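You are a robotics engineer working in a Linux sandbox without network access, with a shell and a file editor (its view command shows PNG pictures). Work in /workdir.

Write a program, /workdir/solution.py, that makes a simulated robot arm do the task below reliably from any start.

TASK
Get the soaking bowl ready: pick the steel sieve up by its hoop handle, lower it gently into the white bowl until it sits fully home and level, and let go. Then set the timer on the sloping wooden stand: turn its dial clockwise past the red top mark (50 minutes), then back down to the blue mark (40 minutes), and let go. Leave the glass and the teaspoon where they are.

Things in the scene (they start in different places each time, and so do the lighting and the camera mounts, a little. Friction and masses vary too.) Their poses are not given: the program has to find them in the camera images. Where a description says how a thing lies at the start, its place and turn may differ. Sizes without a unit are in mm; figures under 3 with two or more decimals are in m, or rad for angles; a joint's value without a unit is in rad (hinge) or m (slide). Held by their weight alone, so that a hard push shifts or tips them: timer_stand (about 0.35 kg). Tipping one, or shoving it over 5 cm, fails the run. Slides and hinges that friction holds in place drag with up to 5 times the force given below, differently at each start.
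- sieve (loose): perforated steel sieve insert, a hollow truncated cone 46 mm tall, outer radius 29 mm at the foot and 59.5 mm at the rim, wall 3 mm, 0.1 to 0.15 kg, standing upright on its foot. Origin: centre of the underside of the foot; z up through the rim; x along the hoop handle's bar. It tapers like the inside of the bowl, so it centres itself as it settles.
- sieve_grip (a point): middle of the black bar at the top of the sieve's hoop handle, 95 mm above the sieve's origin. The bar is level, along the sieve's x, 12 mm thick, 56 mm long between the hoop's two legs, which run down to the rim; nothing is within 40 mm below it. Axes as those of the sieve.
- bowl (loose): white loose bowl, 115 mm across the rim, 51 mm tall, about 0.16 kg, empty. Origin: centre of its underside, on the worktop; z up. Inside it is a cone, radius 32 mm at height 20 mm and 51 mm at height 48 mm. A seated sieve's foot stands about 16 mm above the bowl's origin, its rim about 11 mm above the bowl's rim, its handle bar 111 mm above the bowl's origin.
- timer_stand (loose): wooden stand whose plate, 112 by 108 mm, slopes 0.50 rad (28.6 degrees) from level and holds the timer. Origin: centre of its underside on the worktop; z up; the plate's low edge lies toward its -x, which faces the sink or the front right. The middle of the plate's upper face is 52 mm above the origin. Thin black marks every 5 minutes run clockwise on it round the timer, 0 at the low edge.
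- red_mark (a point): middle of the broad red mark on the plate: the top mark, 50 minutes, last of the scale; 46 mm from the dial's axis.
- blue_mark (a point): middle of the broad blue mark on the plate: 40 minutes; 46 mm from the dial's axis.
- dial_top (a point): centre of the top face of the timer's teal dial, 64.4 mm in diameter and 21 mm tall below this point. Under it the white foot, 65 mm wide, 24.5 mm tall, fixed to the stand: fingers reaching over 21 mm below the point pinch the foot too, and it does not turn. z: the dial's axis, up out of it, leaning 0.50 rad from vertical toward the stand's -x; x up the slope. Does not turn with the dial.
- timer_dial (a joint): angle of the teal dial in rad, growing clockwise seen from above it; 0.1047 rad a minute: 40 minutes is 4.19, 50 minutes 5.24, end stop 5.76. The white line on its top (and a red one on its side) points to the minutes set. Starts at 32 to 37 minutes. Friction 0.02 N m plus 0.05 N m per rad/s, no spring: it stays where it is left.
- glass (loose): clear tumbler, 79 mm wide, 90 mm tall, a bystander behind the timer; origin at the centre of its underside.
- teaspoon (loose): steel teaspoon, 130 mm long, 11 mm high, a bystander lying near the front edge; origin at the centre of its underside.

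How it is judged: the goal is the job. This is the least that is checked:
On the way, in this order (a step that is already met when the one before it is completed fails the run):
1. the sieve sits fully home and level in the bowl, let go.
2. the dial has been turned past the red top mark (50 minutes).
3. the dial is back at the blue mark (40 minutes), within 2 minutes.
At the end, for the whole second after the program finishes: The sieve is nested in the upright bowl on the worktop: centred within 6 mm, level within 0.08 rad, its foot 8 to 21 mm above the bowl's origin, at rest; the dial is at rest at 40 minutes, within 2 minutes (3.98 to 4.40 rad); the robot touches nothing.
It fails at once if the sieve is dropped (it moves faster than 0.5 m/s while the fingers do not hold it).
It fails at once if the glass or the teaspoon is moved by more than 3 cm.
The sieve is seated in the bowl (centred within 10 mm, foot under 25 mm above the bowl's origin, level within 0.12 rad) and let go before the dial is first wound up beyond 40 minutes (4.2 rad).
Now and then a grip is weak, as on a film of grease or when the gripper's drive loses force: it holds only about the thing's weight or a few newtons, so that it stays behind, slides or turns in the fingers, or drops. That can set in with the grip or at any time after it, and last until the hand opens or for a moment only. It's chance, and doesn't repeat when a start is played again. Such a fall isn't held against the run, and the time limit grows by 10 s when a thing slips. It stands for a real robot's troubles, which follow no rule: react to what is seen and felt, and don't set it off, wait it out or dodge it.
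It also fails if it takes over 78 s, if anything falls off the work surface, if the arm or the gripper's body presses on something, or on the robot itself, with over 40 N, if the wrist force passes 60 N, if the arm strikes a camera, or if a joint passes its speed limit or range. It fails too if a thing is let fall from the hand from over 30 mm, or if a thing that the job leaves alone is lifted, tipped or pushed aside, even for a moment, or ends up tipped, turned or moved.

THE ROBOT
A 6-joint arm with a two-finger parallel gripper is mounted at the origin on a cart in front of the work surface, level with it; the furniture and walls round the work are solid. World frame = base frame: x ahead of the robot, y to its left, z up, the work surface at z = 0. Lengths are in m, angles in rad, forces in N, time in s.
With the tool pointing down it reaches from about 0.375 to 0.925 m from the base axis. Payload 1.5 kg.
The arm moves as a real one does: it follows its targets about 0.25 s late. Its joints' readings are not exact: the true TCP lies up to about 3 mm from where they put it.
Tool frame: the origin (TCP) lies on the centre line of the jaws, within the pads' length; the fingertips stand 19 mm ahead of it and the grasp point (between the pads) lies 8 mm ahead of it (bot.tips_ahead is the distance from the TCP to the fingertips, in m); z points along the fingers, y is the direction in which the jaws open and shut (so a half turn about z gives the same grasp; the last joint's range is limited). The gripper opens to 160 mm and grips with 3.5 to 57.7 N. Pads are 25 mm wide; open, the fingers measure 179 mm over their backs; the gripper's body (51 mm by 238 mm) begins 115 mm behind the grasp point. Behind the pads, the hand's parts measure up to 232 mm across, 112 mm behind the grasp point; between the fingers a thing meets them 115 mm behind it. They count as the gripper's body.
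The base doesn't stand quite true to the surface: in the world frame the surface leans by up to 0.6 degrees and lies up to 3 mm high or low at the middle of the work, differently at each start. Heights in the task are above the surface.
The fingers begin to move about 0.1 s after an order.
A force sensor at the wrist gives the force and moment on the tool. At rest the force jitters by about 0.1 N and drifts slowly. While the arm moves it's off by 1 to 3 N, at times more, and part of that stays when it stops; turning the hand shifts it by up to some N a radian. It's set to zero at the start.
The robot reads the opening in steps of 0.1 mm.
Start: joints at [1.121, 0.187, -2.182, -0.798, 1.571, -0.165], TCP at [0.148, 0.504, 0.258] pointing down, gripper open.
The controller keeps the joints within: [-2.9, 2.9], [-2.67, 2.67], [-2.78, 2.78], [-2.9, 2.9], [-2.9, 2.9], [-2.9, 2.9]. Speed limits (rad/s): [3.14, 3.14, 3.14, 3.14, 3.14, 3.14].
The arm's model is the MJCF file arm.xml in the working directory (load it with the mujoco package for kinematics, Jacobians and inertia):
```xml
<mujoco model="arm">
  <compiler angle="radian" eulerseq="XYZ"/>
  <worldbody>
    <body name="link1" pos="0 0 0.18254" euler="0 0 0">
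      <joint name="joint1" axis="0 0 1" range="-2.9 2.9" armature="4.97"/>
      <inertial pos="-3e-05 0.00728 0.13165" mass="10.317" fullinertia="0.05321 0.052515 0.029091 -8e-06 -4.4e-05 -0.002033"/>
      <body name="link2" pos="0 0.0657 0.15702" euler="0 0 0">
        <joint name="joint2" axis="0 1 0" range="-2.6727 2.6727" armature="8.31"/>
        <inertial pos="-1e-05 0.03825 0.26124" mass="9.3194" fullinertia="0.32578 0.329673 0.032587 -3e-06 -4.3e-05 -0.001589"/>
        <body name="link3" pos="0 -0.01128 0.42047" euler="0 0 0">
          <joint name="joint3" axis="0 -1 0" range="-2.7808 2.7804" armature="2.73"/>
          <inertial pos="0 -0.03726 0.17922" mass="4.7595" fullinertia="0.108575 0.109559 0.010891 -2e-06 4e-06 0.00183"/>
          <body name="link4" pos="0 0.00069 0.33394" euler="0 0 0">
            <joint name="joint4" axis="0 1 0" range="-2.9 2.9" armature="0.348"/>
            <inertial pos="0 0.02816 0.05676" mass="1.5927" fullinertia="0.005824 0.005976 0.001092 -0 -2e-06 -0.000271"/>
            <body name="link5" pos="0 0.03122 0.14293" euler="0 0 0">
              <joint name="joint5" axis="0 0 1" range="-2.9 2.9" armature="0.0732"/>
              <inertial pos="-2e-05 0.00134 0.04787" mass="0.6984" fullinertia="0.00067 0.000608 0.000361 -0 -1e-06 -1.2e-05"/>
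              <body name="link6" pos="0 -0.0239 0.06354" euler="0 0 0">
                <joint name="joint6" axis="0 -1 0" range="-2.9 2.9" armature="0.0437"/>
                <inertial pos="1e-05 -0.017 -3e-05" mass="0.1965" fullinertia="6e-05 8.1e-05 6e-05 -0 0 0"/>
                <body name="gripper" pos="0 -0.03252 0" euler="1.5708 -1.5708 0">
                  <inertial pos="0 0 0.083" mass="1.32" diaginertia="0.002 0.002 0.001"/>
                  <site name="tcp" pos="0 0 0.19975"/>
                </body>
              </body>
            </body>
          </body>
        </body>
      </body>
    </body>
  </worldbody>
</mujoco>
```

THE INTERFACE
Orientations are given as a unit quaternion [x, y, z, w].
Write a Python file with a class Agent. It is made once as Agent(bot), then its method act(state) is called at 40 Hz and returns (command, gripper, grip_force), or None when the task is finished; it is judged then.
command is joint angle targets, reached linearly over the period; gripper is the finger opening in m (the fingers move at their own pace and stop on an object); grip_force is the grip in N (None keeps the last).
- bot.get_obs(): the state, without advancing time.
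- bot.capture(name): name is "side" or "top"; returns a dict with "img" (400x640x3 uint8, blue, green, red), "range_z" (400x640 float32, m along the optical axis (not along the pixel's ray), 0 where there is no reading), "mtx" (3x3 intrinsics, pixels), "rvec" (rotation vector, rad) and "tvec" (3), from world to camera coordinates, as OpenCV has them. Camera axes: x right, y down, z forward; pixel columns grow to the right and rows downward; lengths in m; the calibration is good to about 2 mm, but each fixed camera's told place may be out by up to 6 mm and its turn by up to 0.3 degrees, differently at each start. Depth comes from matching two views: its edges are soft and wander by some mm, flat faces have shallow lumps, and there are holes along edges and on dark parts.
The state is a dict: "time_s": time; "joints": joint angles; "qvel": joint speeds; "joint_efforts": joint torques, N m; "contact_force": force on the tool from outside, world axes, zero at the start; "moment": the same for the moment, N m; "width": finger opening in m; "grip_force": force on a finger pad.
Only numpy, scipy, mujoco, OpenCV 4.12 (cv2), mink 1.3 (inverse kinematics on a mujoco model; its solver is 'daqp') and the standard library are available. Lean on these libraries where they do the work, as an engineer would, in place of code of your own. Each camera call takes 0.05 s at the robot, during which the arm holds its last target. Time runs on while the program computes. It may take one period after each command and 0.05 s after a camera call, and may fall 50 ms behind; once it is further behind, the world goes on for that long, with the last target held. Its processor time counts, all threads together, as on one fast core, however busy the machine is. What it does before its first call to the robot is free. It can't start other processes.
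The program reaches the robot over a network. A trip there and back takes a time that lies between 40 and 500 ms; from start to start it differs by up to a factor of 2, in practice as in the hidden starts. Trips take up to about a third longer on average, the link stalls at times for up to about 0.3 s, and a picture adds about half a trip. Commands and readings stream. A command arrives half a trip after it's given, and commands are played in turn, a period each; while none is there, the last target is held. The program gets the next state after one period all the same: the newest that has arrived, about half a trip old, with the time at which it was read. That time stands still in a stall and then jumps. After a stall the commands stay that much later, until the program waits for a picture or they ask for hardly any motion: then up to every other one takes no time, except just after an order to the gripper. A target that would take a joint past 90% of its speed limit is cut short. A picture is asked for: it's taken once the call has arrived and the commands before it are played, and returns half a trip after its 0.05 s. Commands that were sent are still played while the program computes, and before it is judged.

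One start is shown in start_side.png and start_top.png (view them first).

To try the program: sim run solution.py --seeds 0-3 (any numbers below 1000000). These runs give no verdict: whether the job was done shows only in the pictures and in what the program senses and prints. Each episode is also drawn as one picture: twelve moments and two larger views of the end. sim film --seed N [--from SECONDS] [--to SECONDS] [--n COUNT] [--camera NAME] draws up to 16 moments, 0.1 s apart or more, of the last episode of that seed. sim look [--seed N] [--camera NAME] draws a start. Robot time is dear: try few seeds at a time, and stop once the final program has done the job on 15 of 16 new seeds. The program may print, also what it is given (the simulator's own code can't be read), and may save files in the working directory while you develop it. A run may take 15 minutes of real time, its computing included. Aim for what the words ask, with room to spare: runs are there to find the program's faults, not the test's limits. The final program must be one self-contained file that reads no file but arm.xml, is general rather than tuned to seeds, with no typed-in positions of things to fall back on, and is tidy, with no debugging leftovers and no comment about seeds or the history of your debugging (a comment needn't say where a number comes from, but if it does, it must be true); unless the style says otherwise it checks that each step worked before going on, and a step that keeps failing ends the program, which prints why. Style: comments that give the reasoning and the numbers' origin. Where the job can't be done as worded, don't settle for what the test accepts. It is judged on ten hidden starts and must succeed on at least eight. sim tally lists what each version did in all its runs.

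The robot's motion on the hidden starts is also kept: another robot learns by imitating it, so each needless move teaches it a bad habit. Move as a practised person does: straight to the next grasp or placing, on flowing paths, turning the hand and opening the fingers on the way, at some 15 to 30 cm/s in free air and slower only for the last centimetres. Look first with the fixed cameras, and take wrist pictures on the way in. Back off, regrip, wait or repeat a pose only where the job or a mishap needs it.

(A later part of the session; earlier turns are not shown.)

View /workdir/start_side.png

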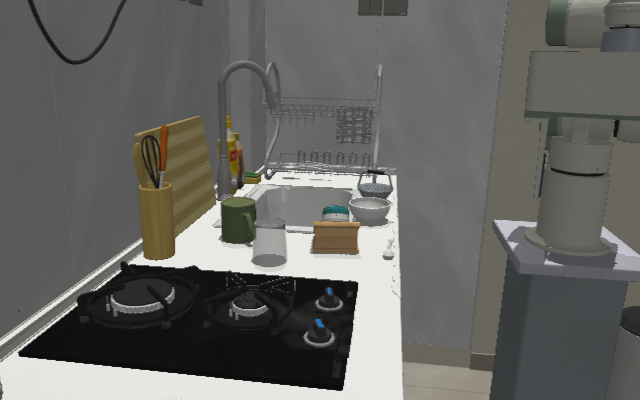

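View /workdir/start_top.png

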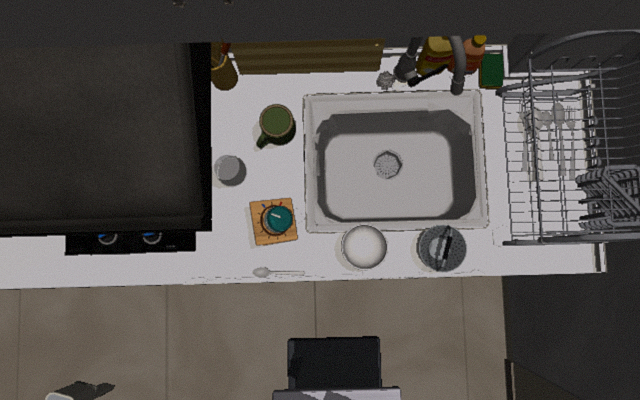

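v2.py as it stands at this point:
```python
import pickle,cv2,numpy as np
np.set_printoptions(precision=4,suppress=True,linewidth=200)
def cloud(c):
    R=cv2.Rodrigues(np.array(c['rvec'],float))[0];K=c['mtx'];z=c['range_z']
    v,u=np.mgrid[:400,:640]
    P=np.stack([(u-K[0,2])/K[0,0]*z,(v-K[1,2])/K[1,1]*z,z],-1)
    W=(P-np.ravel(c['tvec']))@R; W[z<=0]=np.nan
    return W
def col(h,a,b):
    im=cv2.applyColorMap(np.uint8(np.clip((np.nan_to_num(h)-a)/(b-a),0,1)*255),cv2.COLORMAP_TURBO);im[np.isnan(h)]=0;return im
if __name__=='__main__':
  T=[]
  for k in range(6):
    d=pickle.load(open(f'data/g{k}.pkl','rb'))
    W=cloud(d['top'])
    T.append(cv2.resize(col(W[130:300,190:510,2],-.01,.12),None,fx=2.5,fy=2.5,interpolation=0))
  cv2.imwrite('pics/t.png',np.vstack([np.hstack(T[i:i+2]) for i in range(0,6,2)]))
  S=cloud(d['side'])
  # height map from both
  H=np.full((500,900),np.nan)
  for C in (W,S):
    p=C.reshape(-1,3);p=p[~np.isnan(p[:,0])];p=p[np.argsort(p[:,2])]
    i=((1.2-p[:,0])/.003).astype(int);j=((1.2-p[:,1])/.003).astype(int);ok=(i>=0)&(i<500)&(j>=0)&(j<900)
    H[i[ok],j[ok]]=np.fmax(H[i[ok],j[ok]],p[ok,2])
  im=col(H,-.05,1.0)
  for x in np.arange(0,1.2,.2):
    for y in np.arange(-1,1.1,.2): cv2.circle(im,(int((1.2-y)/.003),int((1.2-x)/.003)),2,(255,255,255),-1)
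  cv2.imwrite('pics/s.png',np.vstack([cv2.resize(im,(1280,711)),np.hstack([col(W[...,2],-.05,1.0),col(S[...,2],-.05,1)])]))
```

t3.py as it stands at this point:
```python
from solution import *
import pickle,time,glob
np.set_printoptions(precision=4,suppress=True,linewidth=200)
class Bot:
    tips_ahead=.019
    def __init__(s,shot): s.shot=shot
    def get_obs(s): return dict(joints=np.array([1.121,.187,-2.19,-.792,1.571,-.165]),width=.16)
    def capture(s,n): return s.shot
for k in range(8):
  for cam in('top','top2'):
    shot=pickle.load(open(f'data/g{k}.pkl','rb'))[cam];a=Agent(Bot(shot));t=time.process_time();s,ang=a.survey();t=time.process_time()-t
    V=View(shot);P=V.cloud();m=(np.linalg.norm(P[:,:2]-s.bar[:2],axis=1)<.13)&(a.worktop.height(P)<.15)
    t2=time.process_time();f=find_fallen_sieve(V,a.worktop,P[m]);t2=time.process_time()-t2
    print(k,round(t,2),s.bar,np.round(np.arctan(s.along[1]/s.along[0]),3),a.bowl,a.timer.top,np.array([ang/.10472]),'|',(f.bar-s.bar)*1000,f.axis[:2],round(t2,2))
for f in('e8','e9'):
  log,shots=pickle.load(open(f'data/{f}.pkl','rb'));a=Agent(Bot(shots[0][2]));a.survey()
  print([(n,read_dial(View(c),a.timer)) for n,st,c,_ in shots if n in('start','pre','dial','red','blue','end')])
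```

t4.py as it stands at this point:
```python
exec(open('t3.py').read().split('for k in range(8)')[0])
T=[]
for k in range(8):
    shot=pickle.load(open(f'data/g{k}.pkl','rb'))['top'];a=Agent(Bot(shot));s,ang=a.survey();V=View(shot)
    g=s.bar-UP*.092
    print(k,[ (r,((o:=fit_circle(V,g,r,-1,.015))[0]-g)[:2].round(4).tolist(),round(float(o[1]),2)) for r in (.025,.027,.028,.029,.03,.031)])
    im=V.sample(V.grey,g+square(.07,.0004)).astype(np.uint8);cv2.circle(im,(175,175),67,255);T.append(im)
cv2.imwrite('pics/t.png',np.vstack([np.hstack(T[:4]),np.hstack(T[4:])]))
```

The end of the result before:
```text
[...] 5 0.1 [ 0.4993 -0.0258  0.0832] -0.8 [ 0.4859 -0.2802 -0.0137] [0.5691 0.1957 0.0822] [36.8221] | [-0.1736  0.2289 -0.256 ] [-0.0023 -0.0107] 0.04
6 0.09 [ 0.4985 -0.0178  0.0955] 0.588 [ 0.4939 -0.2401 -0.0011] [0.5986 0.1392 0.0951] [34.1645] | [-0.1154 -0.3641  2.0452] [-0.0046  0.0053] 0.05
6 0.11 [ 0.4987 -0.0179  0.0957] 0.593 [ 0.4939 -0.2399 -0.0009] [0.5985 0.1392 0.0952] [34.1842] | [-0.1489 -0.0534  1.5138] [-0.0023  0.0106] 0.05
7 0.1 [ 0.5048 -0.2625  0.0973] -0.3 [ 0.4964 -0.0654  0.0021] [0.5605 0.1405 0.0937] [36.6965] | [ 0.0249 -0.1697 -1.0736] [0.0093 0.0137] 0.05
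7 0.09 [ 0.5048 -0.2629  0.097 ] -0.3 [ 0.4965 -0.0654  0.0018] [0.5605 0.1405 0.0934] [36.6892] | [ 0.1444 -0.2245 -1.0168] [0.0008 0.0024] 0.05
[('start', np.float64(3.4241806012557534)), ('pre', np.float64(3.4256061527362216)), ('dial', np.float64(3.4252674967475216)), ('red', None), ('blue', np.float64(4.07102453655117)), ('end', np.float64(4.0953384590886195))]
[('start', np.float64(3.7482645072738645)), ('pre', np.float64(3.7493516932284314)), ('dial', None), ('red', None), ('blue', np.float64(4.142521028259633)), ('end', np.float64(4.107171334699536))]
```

```bash
cd /workdir; cat > fault.py <<'E'

_B=Agent
class Agent(_B):
    phase=None;left=0;done=()
    def place_sieve(s,sv):
        s.phase='carry';r=yield from super().place_sieve(sv);s.phase=None;return r
    def twist(s,a):
        s.phase='fwd' if a>0 else 'back';s.q0=s.q[5];yield from super().twist(a);s.phase=None
    def act(s,st):
        r=super().act(st)
        if r is None:return r
        if s.phase=='carry' and 's' not in s.done and np.linalg.norm((s.actual()[0]-s.shift-s.bowl)[:2])<1 and np.linalg.norm((s.target()[0]-s.shift-s.bowl)[:2])<DROP:
            s.done+=('s',);s.left=N;s.w=.015;s.say('INJECT sieve')
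        if s.phase==DIAL and 'd' not in s.done and abs(s.q[5]-s.q0)>.3:
            s.done+=('d',);s.left=20;s.w=.067;s.say('INJECT dial')
        if s.left>0: s.left-=1;return r[0],s.w,r[2]
        return r
E
mk(){ cat solution.py tail.py fault.py > $1.py; echo "DROP=$2;N=$3;DIAL='$4'" >> $1.py; }
mk f1 1 30 fwd; mk f2 0.11 10 back; mk f3 0.025 10 x; mk f4 0.004 10 x
sim run f1.py --seeds 4; sim run f2.py --seeds 5;  sim run f3.py --seeds 6; sim run f4.py --seeds 7
```

```text
seed 4: ran (35.38 s, 0.4 s of it while the program computed)
  peaks (forces smoothed over 0.04 s; joint_speed as a share of its limit): {'wrist_N': 8.92, 'joint_speed': 0.41}
  printed:
    6.18 picked; shift [  7.5  -11.6    4.71] bar [ 0.4909 -0.278   0.0926] bowl [ 0.4969 -0.0461 -0.0033] w 0.011526 q6 -0.10
    6.18 INJECT sieve
    7.31 placed False off [  -3.5151 -199.2613   46.0232] F 0.9
    The sieve may not be home; looking.
    10.54 inspect Sieve(bar=array([ 0.4895, -0.2834,  0.0946]), along=array([-0.8282,  0.5604,  0.0109]), axis=array([0.0171, 0.0058, 0.9998])) tilt 0.018 foot-bowl [  -8.8581 -237.5011    2.9146]
    14.48 picked; shift [  7.5  -11.6    4.71] bar [ 0.4895 -0.2834  0.0946] bowl [ 0.4967 -0.0464 -0.0033] w 0.011526 q6 -0.09
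    17.38 placed True off [ 0.9183 -0.0381  2.3545] F 3.4
    17.81 timer start 3.759
    21.40 INJECT dial
    23.43 dial 4.879 q6 2.19 handres [-1.5     7.5    -2.0327]
    The dial slipped short of the red mark; taking a new grip.
    26.99 dial 5.438 q6 2.19 handres [-2.3     7.9    -2.6611]
    30.68 dial 4.255 q6 0.88 handres [-1.5     7.5    -1.1749]
    30.68 DONE
    33.84 AUDIT tilt 0.018 foot-bowl [-1.2842 -4.141  16.0224] stand moved [-1.3543 -1.9009  0.0126] turn 0.049 dial 4.187
    r21561_1412
seed 4 drawn, picture: /workdir/pics/film_15_4.png
1 run
seed 5: ran (14.77 s, 0.3 s of it while the program computed)
  peaks (forces smoothed over 0.04 s; joint_speed as a share of its limit): {'wrist_N': 3.14, 'joint_speed': 0.23}
  printed:
    5.54 picked; shift [ 7.9    -1.5     6.7891] bar [ 0.499  -0.0256  0.0835] bowl [ 0.4859 -0.2803 -0.0133] w 0.011526 q6 0.57
    6.66 INJECT sieve
    7.29 placed False off [ 5.3002 62.2213 55.4217] F 0.9
    The sieve may not be home; looking.
    Stopped at 13.0 s: cannot make out the sieve's handle bar.
    r21613_1431
seed 5 drawn, picture: /workdir/pics/film_16_5.png
1 run
seed 6: ran (7.93 s, 0.07 s of it while the program computed)
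  peaks (forces smoothed over 0.04 s; joint_speed as a share of its limit): {'wrist_N': 1.21, 'joint_speed': 0.19}
  printed:
    Stopped at 5.1 s: cannot see the hand to register the camera.
    r21644_1450
seed 6 drawn, picture: /workdir/pics/film_17_6.png
1 run
seed 7: ran (6.54 s, 0.07 s of it while the program computed)
  peaks (forces smoothed over 0.04 s; joint_speed as a share of its limit): {'wrist_N': 1.47, 'joint_speed': 0.19}
  printed:
    Stopped at 4.1 s: cannot see the hand to register the camera.
    r21674_1469
seed 7 drawn, picture: /workdir/pics/film_18_7.png
1 run
```

```bash
cd /workdir; cat > t5.py <<'E'
exec(open('t3.py').read().split('for k in range(8)')[0])
import sys
A=Kinematics();T=[]
for f in sys.argv[1:]:
    log,shots=pickle.load(open(f'data/{f}.pkl','rb'));a=Agent(Bot(shots[0][1]));a.survey()
    st,c=shots[1];V=View(c);p,R=A.pose(st['joints']);p=p-a.shift
    x,y=np.meshgrid(np.arange(-.15,.15,.0005),np.arange(-.05,.05,.0005))
    pts=p+np.stack([y,x,0*x-PANEL_BEHIND],-1)@R.T
    im=np.stack([V.sample(c['img'][...,i].astype(float),pts) for i in range(3)],-1).astype(np.uint8)
    w=V.sample(V.warm,pts);w=np.uint8(np.clip((w-np.median(w))*1500+128,0,255))
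    g=cv2.applyColorMap(np.uint8(np.clip((V.sample(V.depth,pts)-1.0)/.45*255,0,255)),cv2.COLORMAP_TURBO)
    T.append(np.hstack([im,cv2.cvtColor(w,cv2.COLOR_GRAY2BGR),g]));h=find_hand(V,p,R);print(f,a.shift,None if h is None else (p-h)*1000)
cv2.imwrite('pics/t.png',np.vstack(T))
E
python t5.py r21561_1412 r21613_1431 r21644_1450 r21674_1469 r21340_1274 r21341_1275 r21354_1276 r21346_1278
```

View /workdir/pics/t.png

View /workdir/pics/film_16_5.png

```text
r21561_1412 [0.     0.     0.0041] [  7.5    -11.6      0.6098]
r21613_1431 [0.     0.     0.0109] [ 7.9    -1.5    -4.1243]
r21644_1450 [-0.     -0.     -0.0018] None
r21674_1469 [-0.     -0.     -0.0024] None
r21340_1274 [-0.     -0.     -0.0084] [-2.6    -4.1     1.3721]
r21341_1275 [0.     0.     0.0036] [ 4.5    -8.3    -1.4446]
r21354_1276 [-0.     -0.     -0.0068] [-3.8    -3.8     0.3305]
r21346_1278 [-0.     -0.     -0.0037] [ 0.4     2.3    -2.8088]
```

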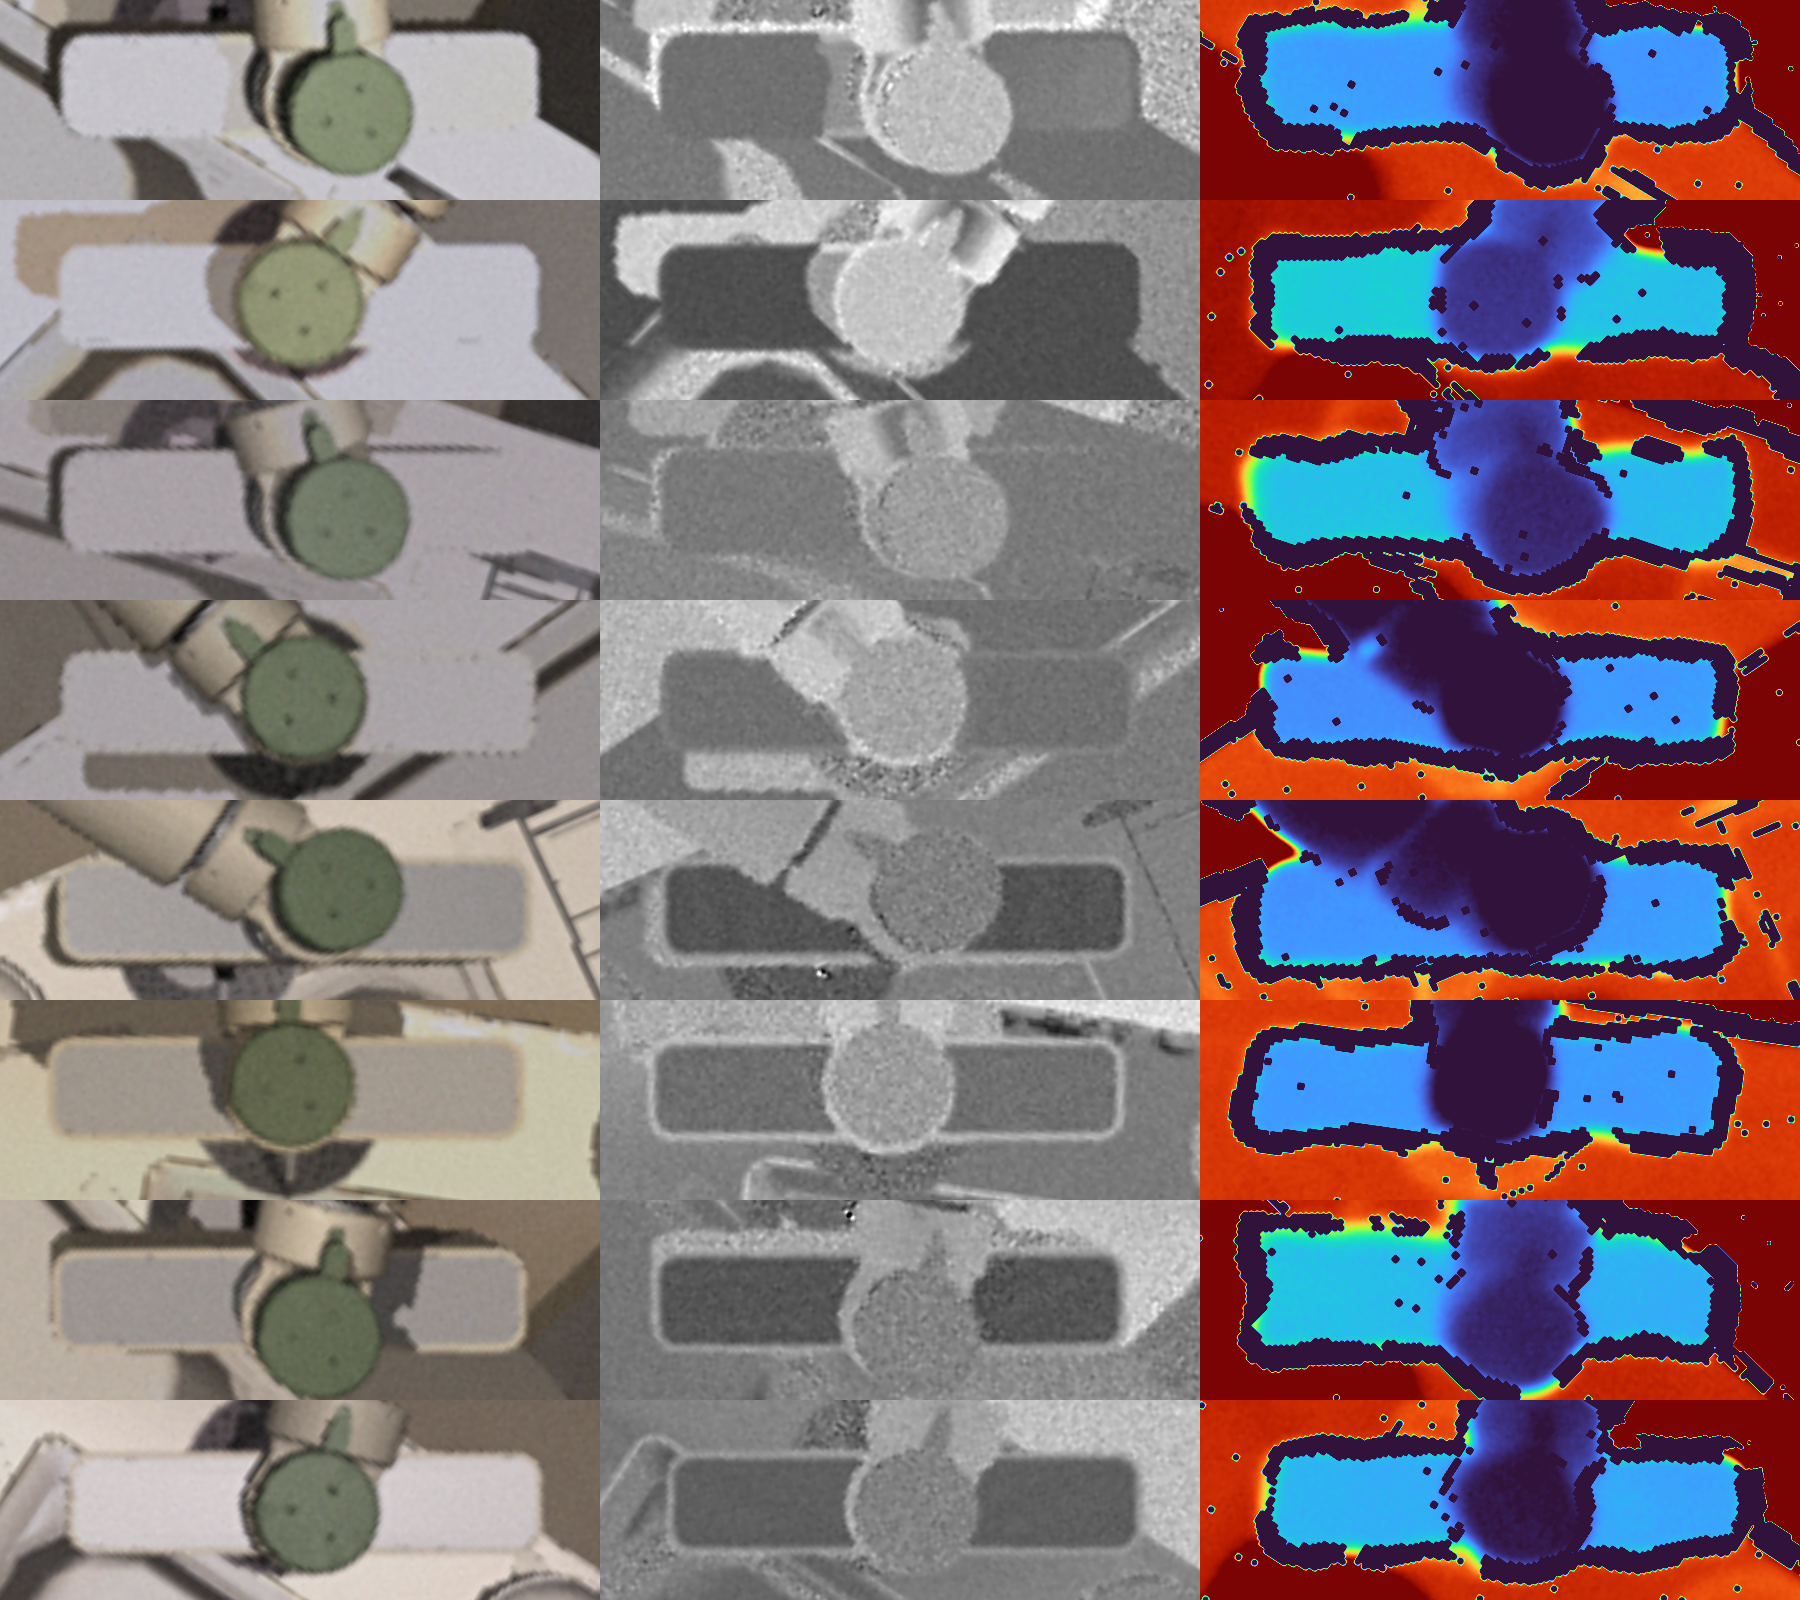

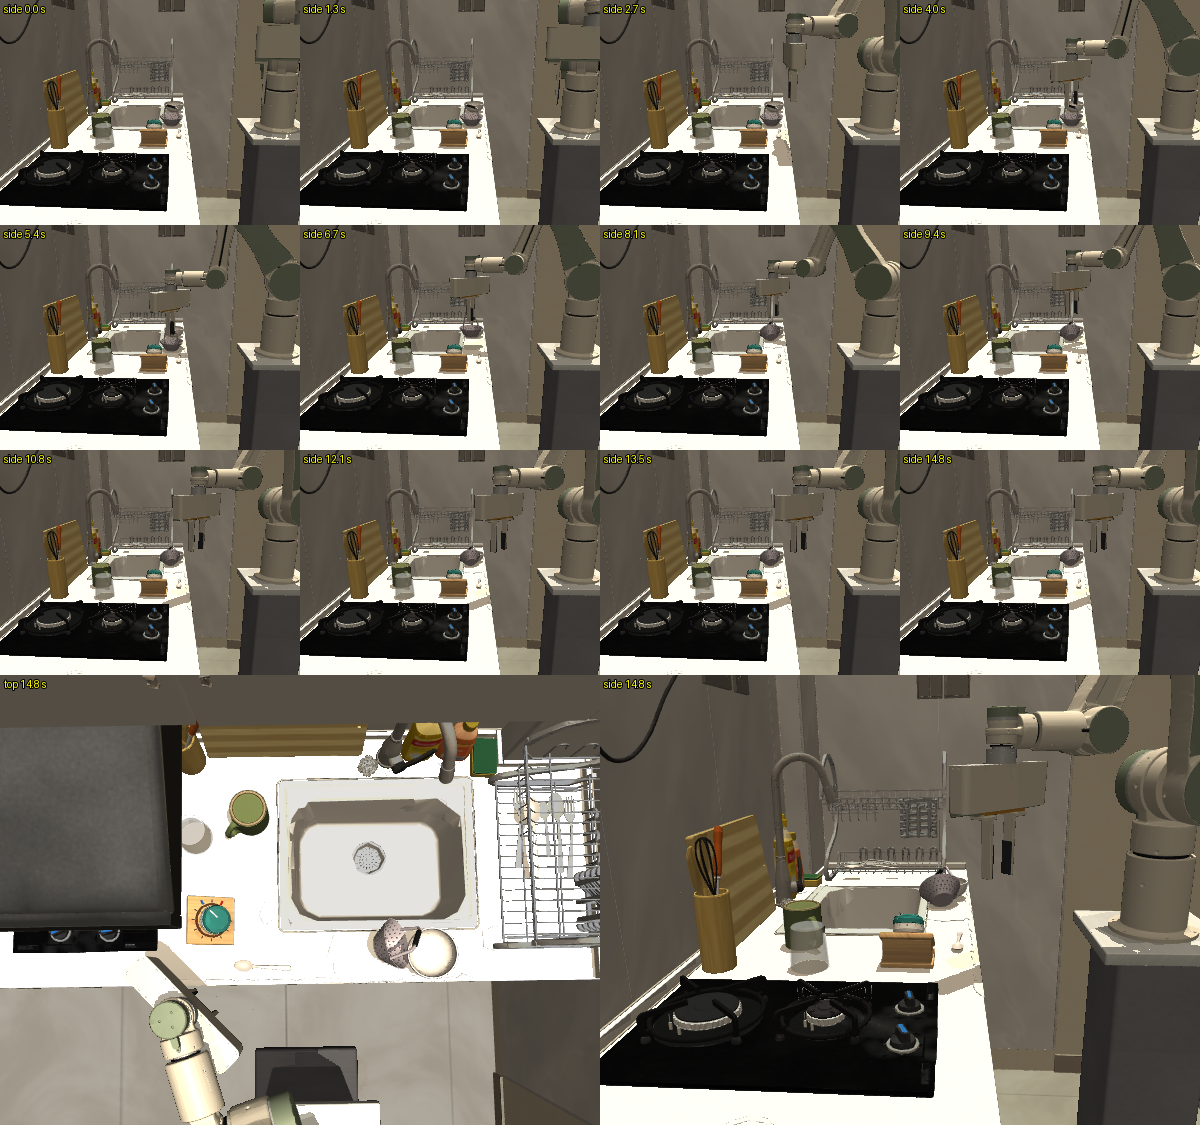

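```bash
cd /workdir; cat > t6.py <<'E'
exec(open('t3.py').read().split('for k in range(8)')[0])
A=Kinematics()
def cap(V,img,p,R,behind,r):
    b,g,rr=np.moveaxis(img.astype(np.float32),-1,0);green=(2*g-rr-b)/(b+g+rr+30)
    green=(g-rr)/(b+g+rr+30)+.3*(g-b)/(b+g+rr+30)
    ring=circle(60)@R.T
    def sc(c):
        i,o=(V.sample(green,c+ring*(r+d)) for d in(-.002,.002));return np.tanh((i-o)/.05).mean(1)
    c=p-R[:,2]*behind;s,q=best_place(sc,c,.015);return s-c,q
L=[]
for f in('e8','e9'):
  log,shots=pickle.load(open(f'data/{f}.pkl','rb'));L+=[(f,n,st,c) for n,st,c,_ in shots if n in('at','seat','free','dial','red')]
for f in('r21354_1276','r21346_1278'):
  log,shots=pickle.load(open(f'data/{f}.pkl','rb'));L+=[(f,'',st,c) for st,c in shots[1:3]]
for f,n,st,c in L:
    V=View(c);p,R=A.pose(st['joints']);h=find_hand(V,p+UP*.003,R)
    x,y,z=((V.cloud()-h)@R).T;m=(np.hypot(x,y)<.015)&(z<-.25)
    print(f,n,'z %.4f'%np.median(z[m]),np.array([cap(V,c['img'],h,R,.2855,r)[1] for r in(.027,.028,.029,.03)]),[ (cap(V,c['img'],h,R,b,.0285)[0][:2]*1000).round(1).tolist() for b in(.28,.285,.29)])
log,shots=pickle.load(open(f'data/r21613_1431.pkl','rb'));c=shots[-1][1]
from v2 import cloud,col
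cv2.imwrite('pics/t.png',np.hstack([cv2.resize(x[190:290,360:480],None,fx=7,fy=7,interpolation=0) for x in(c['img'],col(cloud(c)[...,2],-.02,.11))]))
E
python t6.py
```

View /workdir/pics/t.png

```text
e8 at z -0.3007 [0.5109 0.6769 0.7266 0.6679] [[0.0, -3.4], [0.0, -1.9], [0.0, -0.4]]
e8 seat z -0.3007 [0.6122 0.7498 0.7565 0.6263] [[0.0, -1.9], [0.0, -1.5], [0.0, -1.1]]
e8 free z -0.2991 [0.581  0.7378 0.7461 0.6414] [[0.0, -1.5], [-0.4, -1.1], [-0.4, -0.4]]
e8 dial z -0.2973 [0.4628 0.4936 0.5566 0.6565] [[0.4, -7.1], [0.4, -4.1], [0.4, -1.5]]
e8 red z -0.2986 [0.4719 0.4687 0.5057 0.567 ] [[0.0, -3.0], [0.0, -0.4], [-0.4, 1.9]]
e9 at z -0.3002 [0.6727 0.7786 0.7435 0.5686] [[-0.8, -0.4], [-0.8, -0.4], [-0.8, -0.4]]
e9 seat z -0.2992 [0.4852 0.5504 0.688  0.6904] [[0.0, -3.0], [0.0, -1.9], [0.0, -0.4]]
e9 free z -0.2994 [0.4723 0.5358 0.6938 0.688 ] [[0.0, -4.1], [0.0, -2.6], [0.0, -1.1]]
e9 dial z -0.3022 [0.454  0.5039 0.5686 0.6576] [[-6.4, -6.0], [-4.9, -4.5], [-1.5, -1.5]]
e9 red z -0.3002 [0.4675 0.481  0.4882 0.5735] [[-0.8, -1.9], [0.4, 0.4], [1.5, 2.2]]
r21354_1276  z -0.3008 [0.5011 0.6705 0.783  0.7376] [[0.0, -3.0], [-0.4, -1.5], [-0.4, -0.4]]
r21354_1276  z -0.2993 [0.4626 0.4918 0.5793 0.6552] [[-1.9, -7.5], [-0.8, -2.7], [-0.4, -0.8]]
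r21346_1278  z -0.2995 [0.5673 0.7167 0.7135 0.5678] [[0.0, -0.4], [0.0, 0.0], [0.0, 0.4]]
r21346_1278  z -0.3007 [0.4156 0.4809 0.5678 0.6395] [[-1.5, -7.5], [-1.1, -4.1], [-0.8, -1.5]]
```

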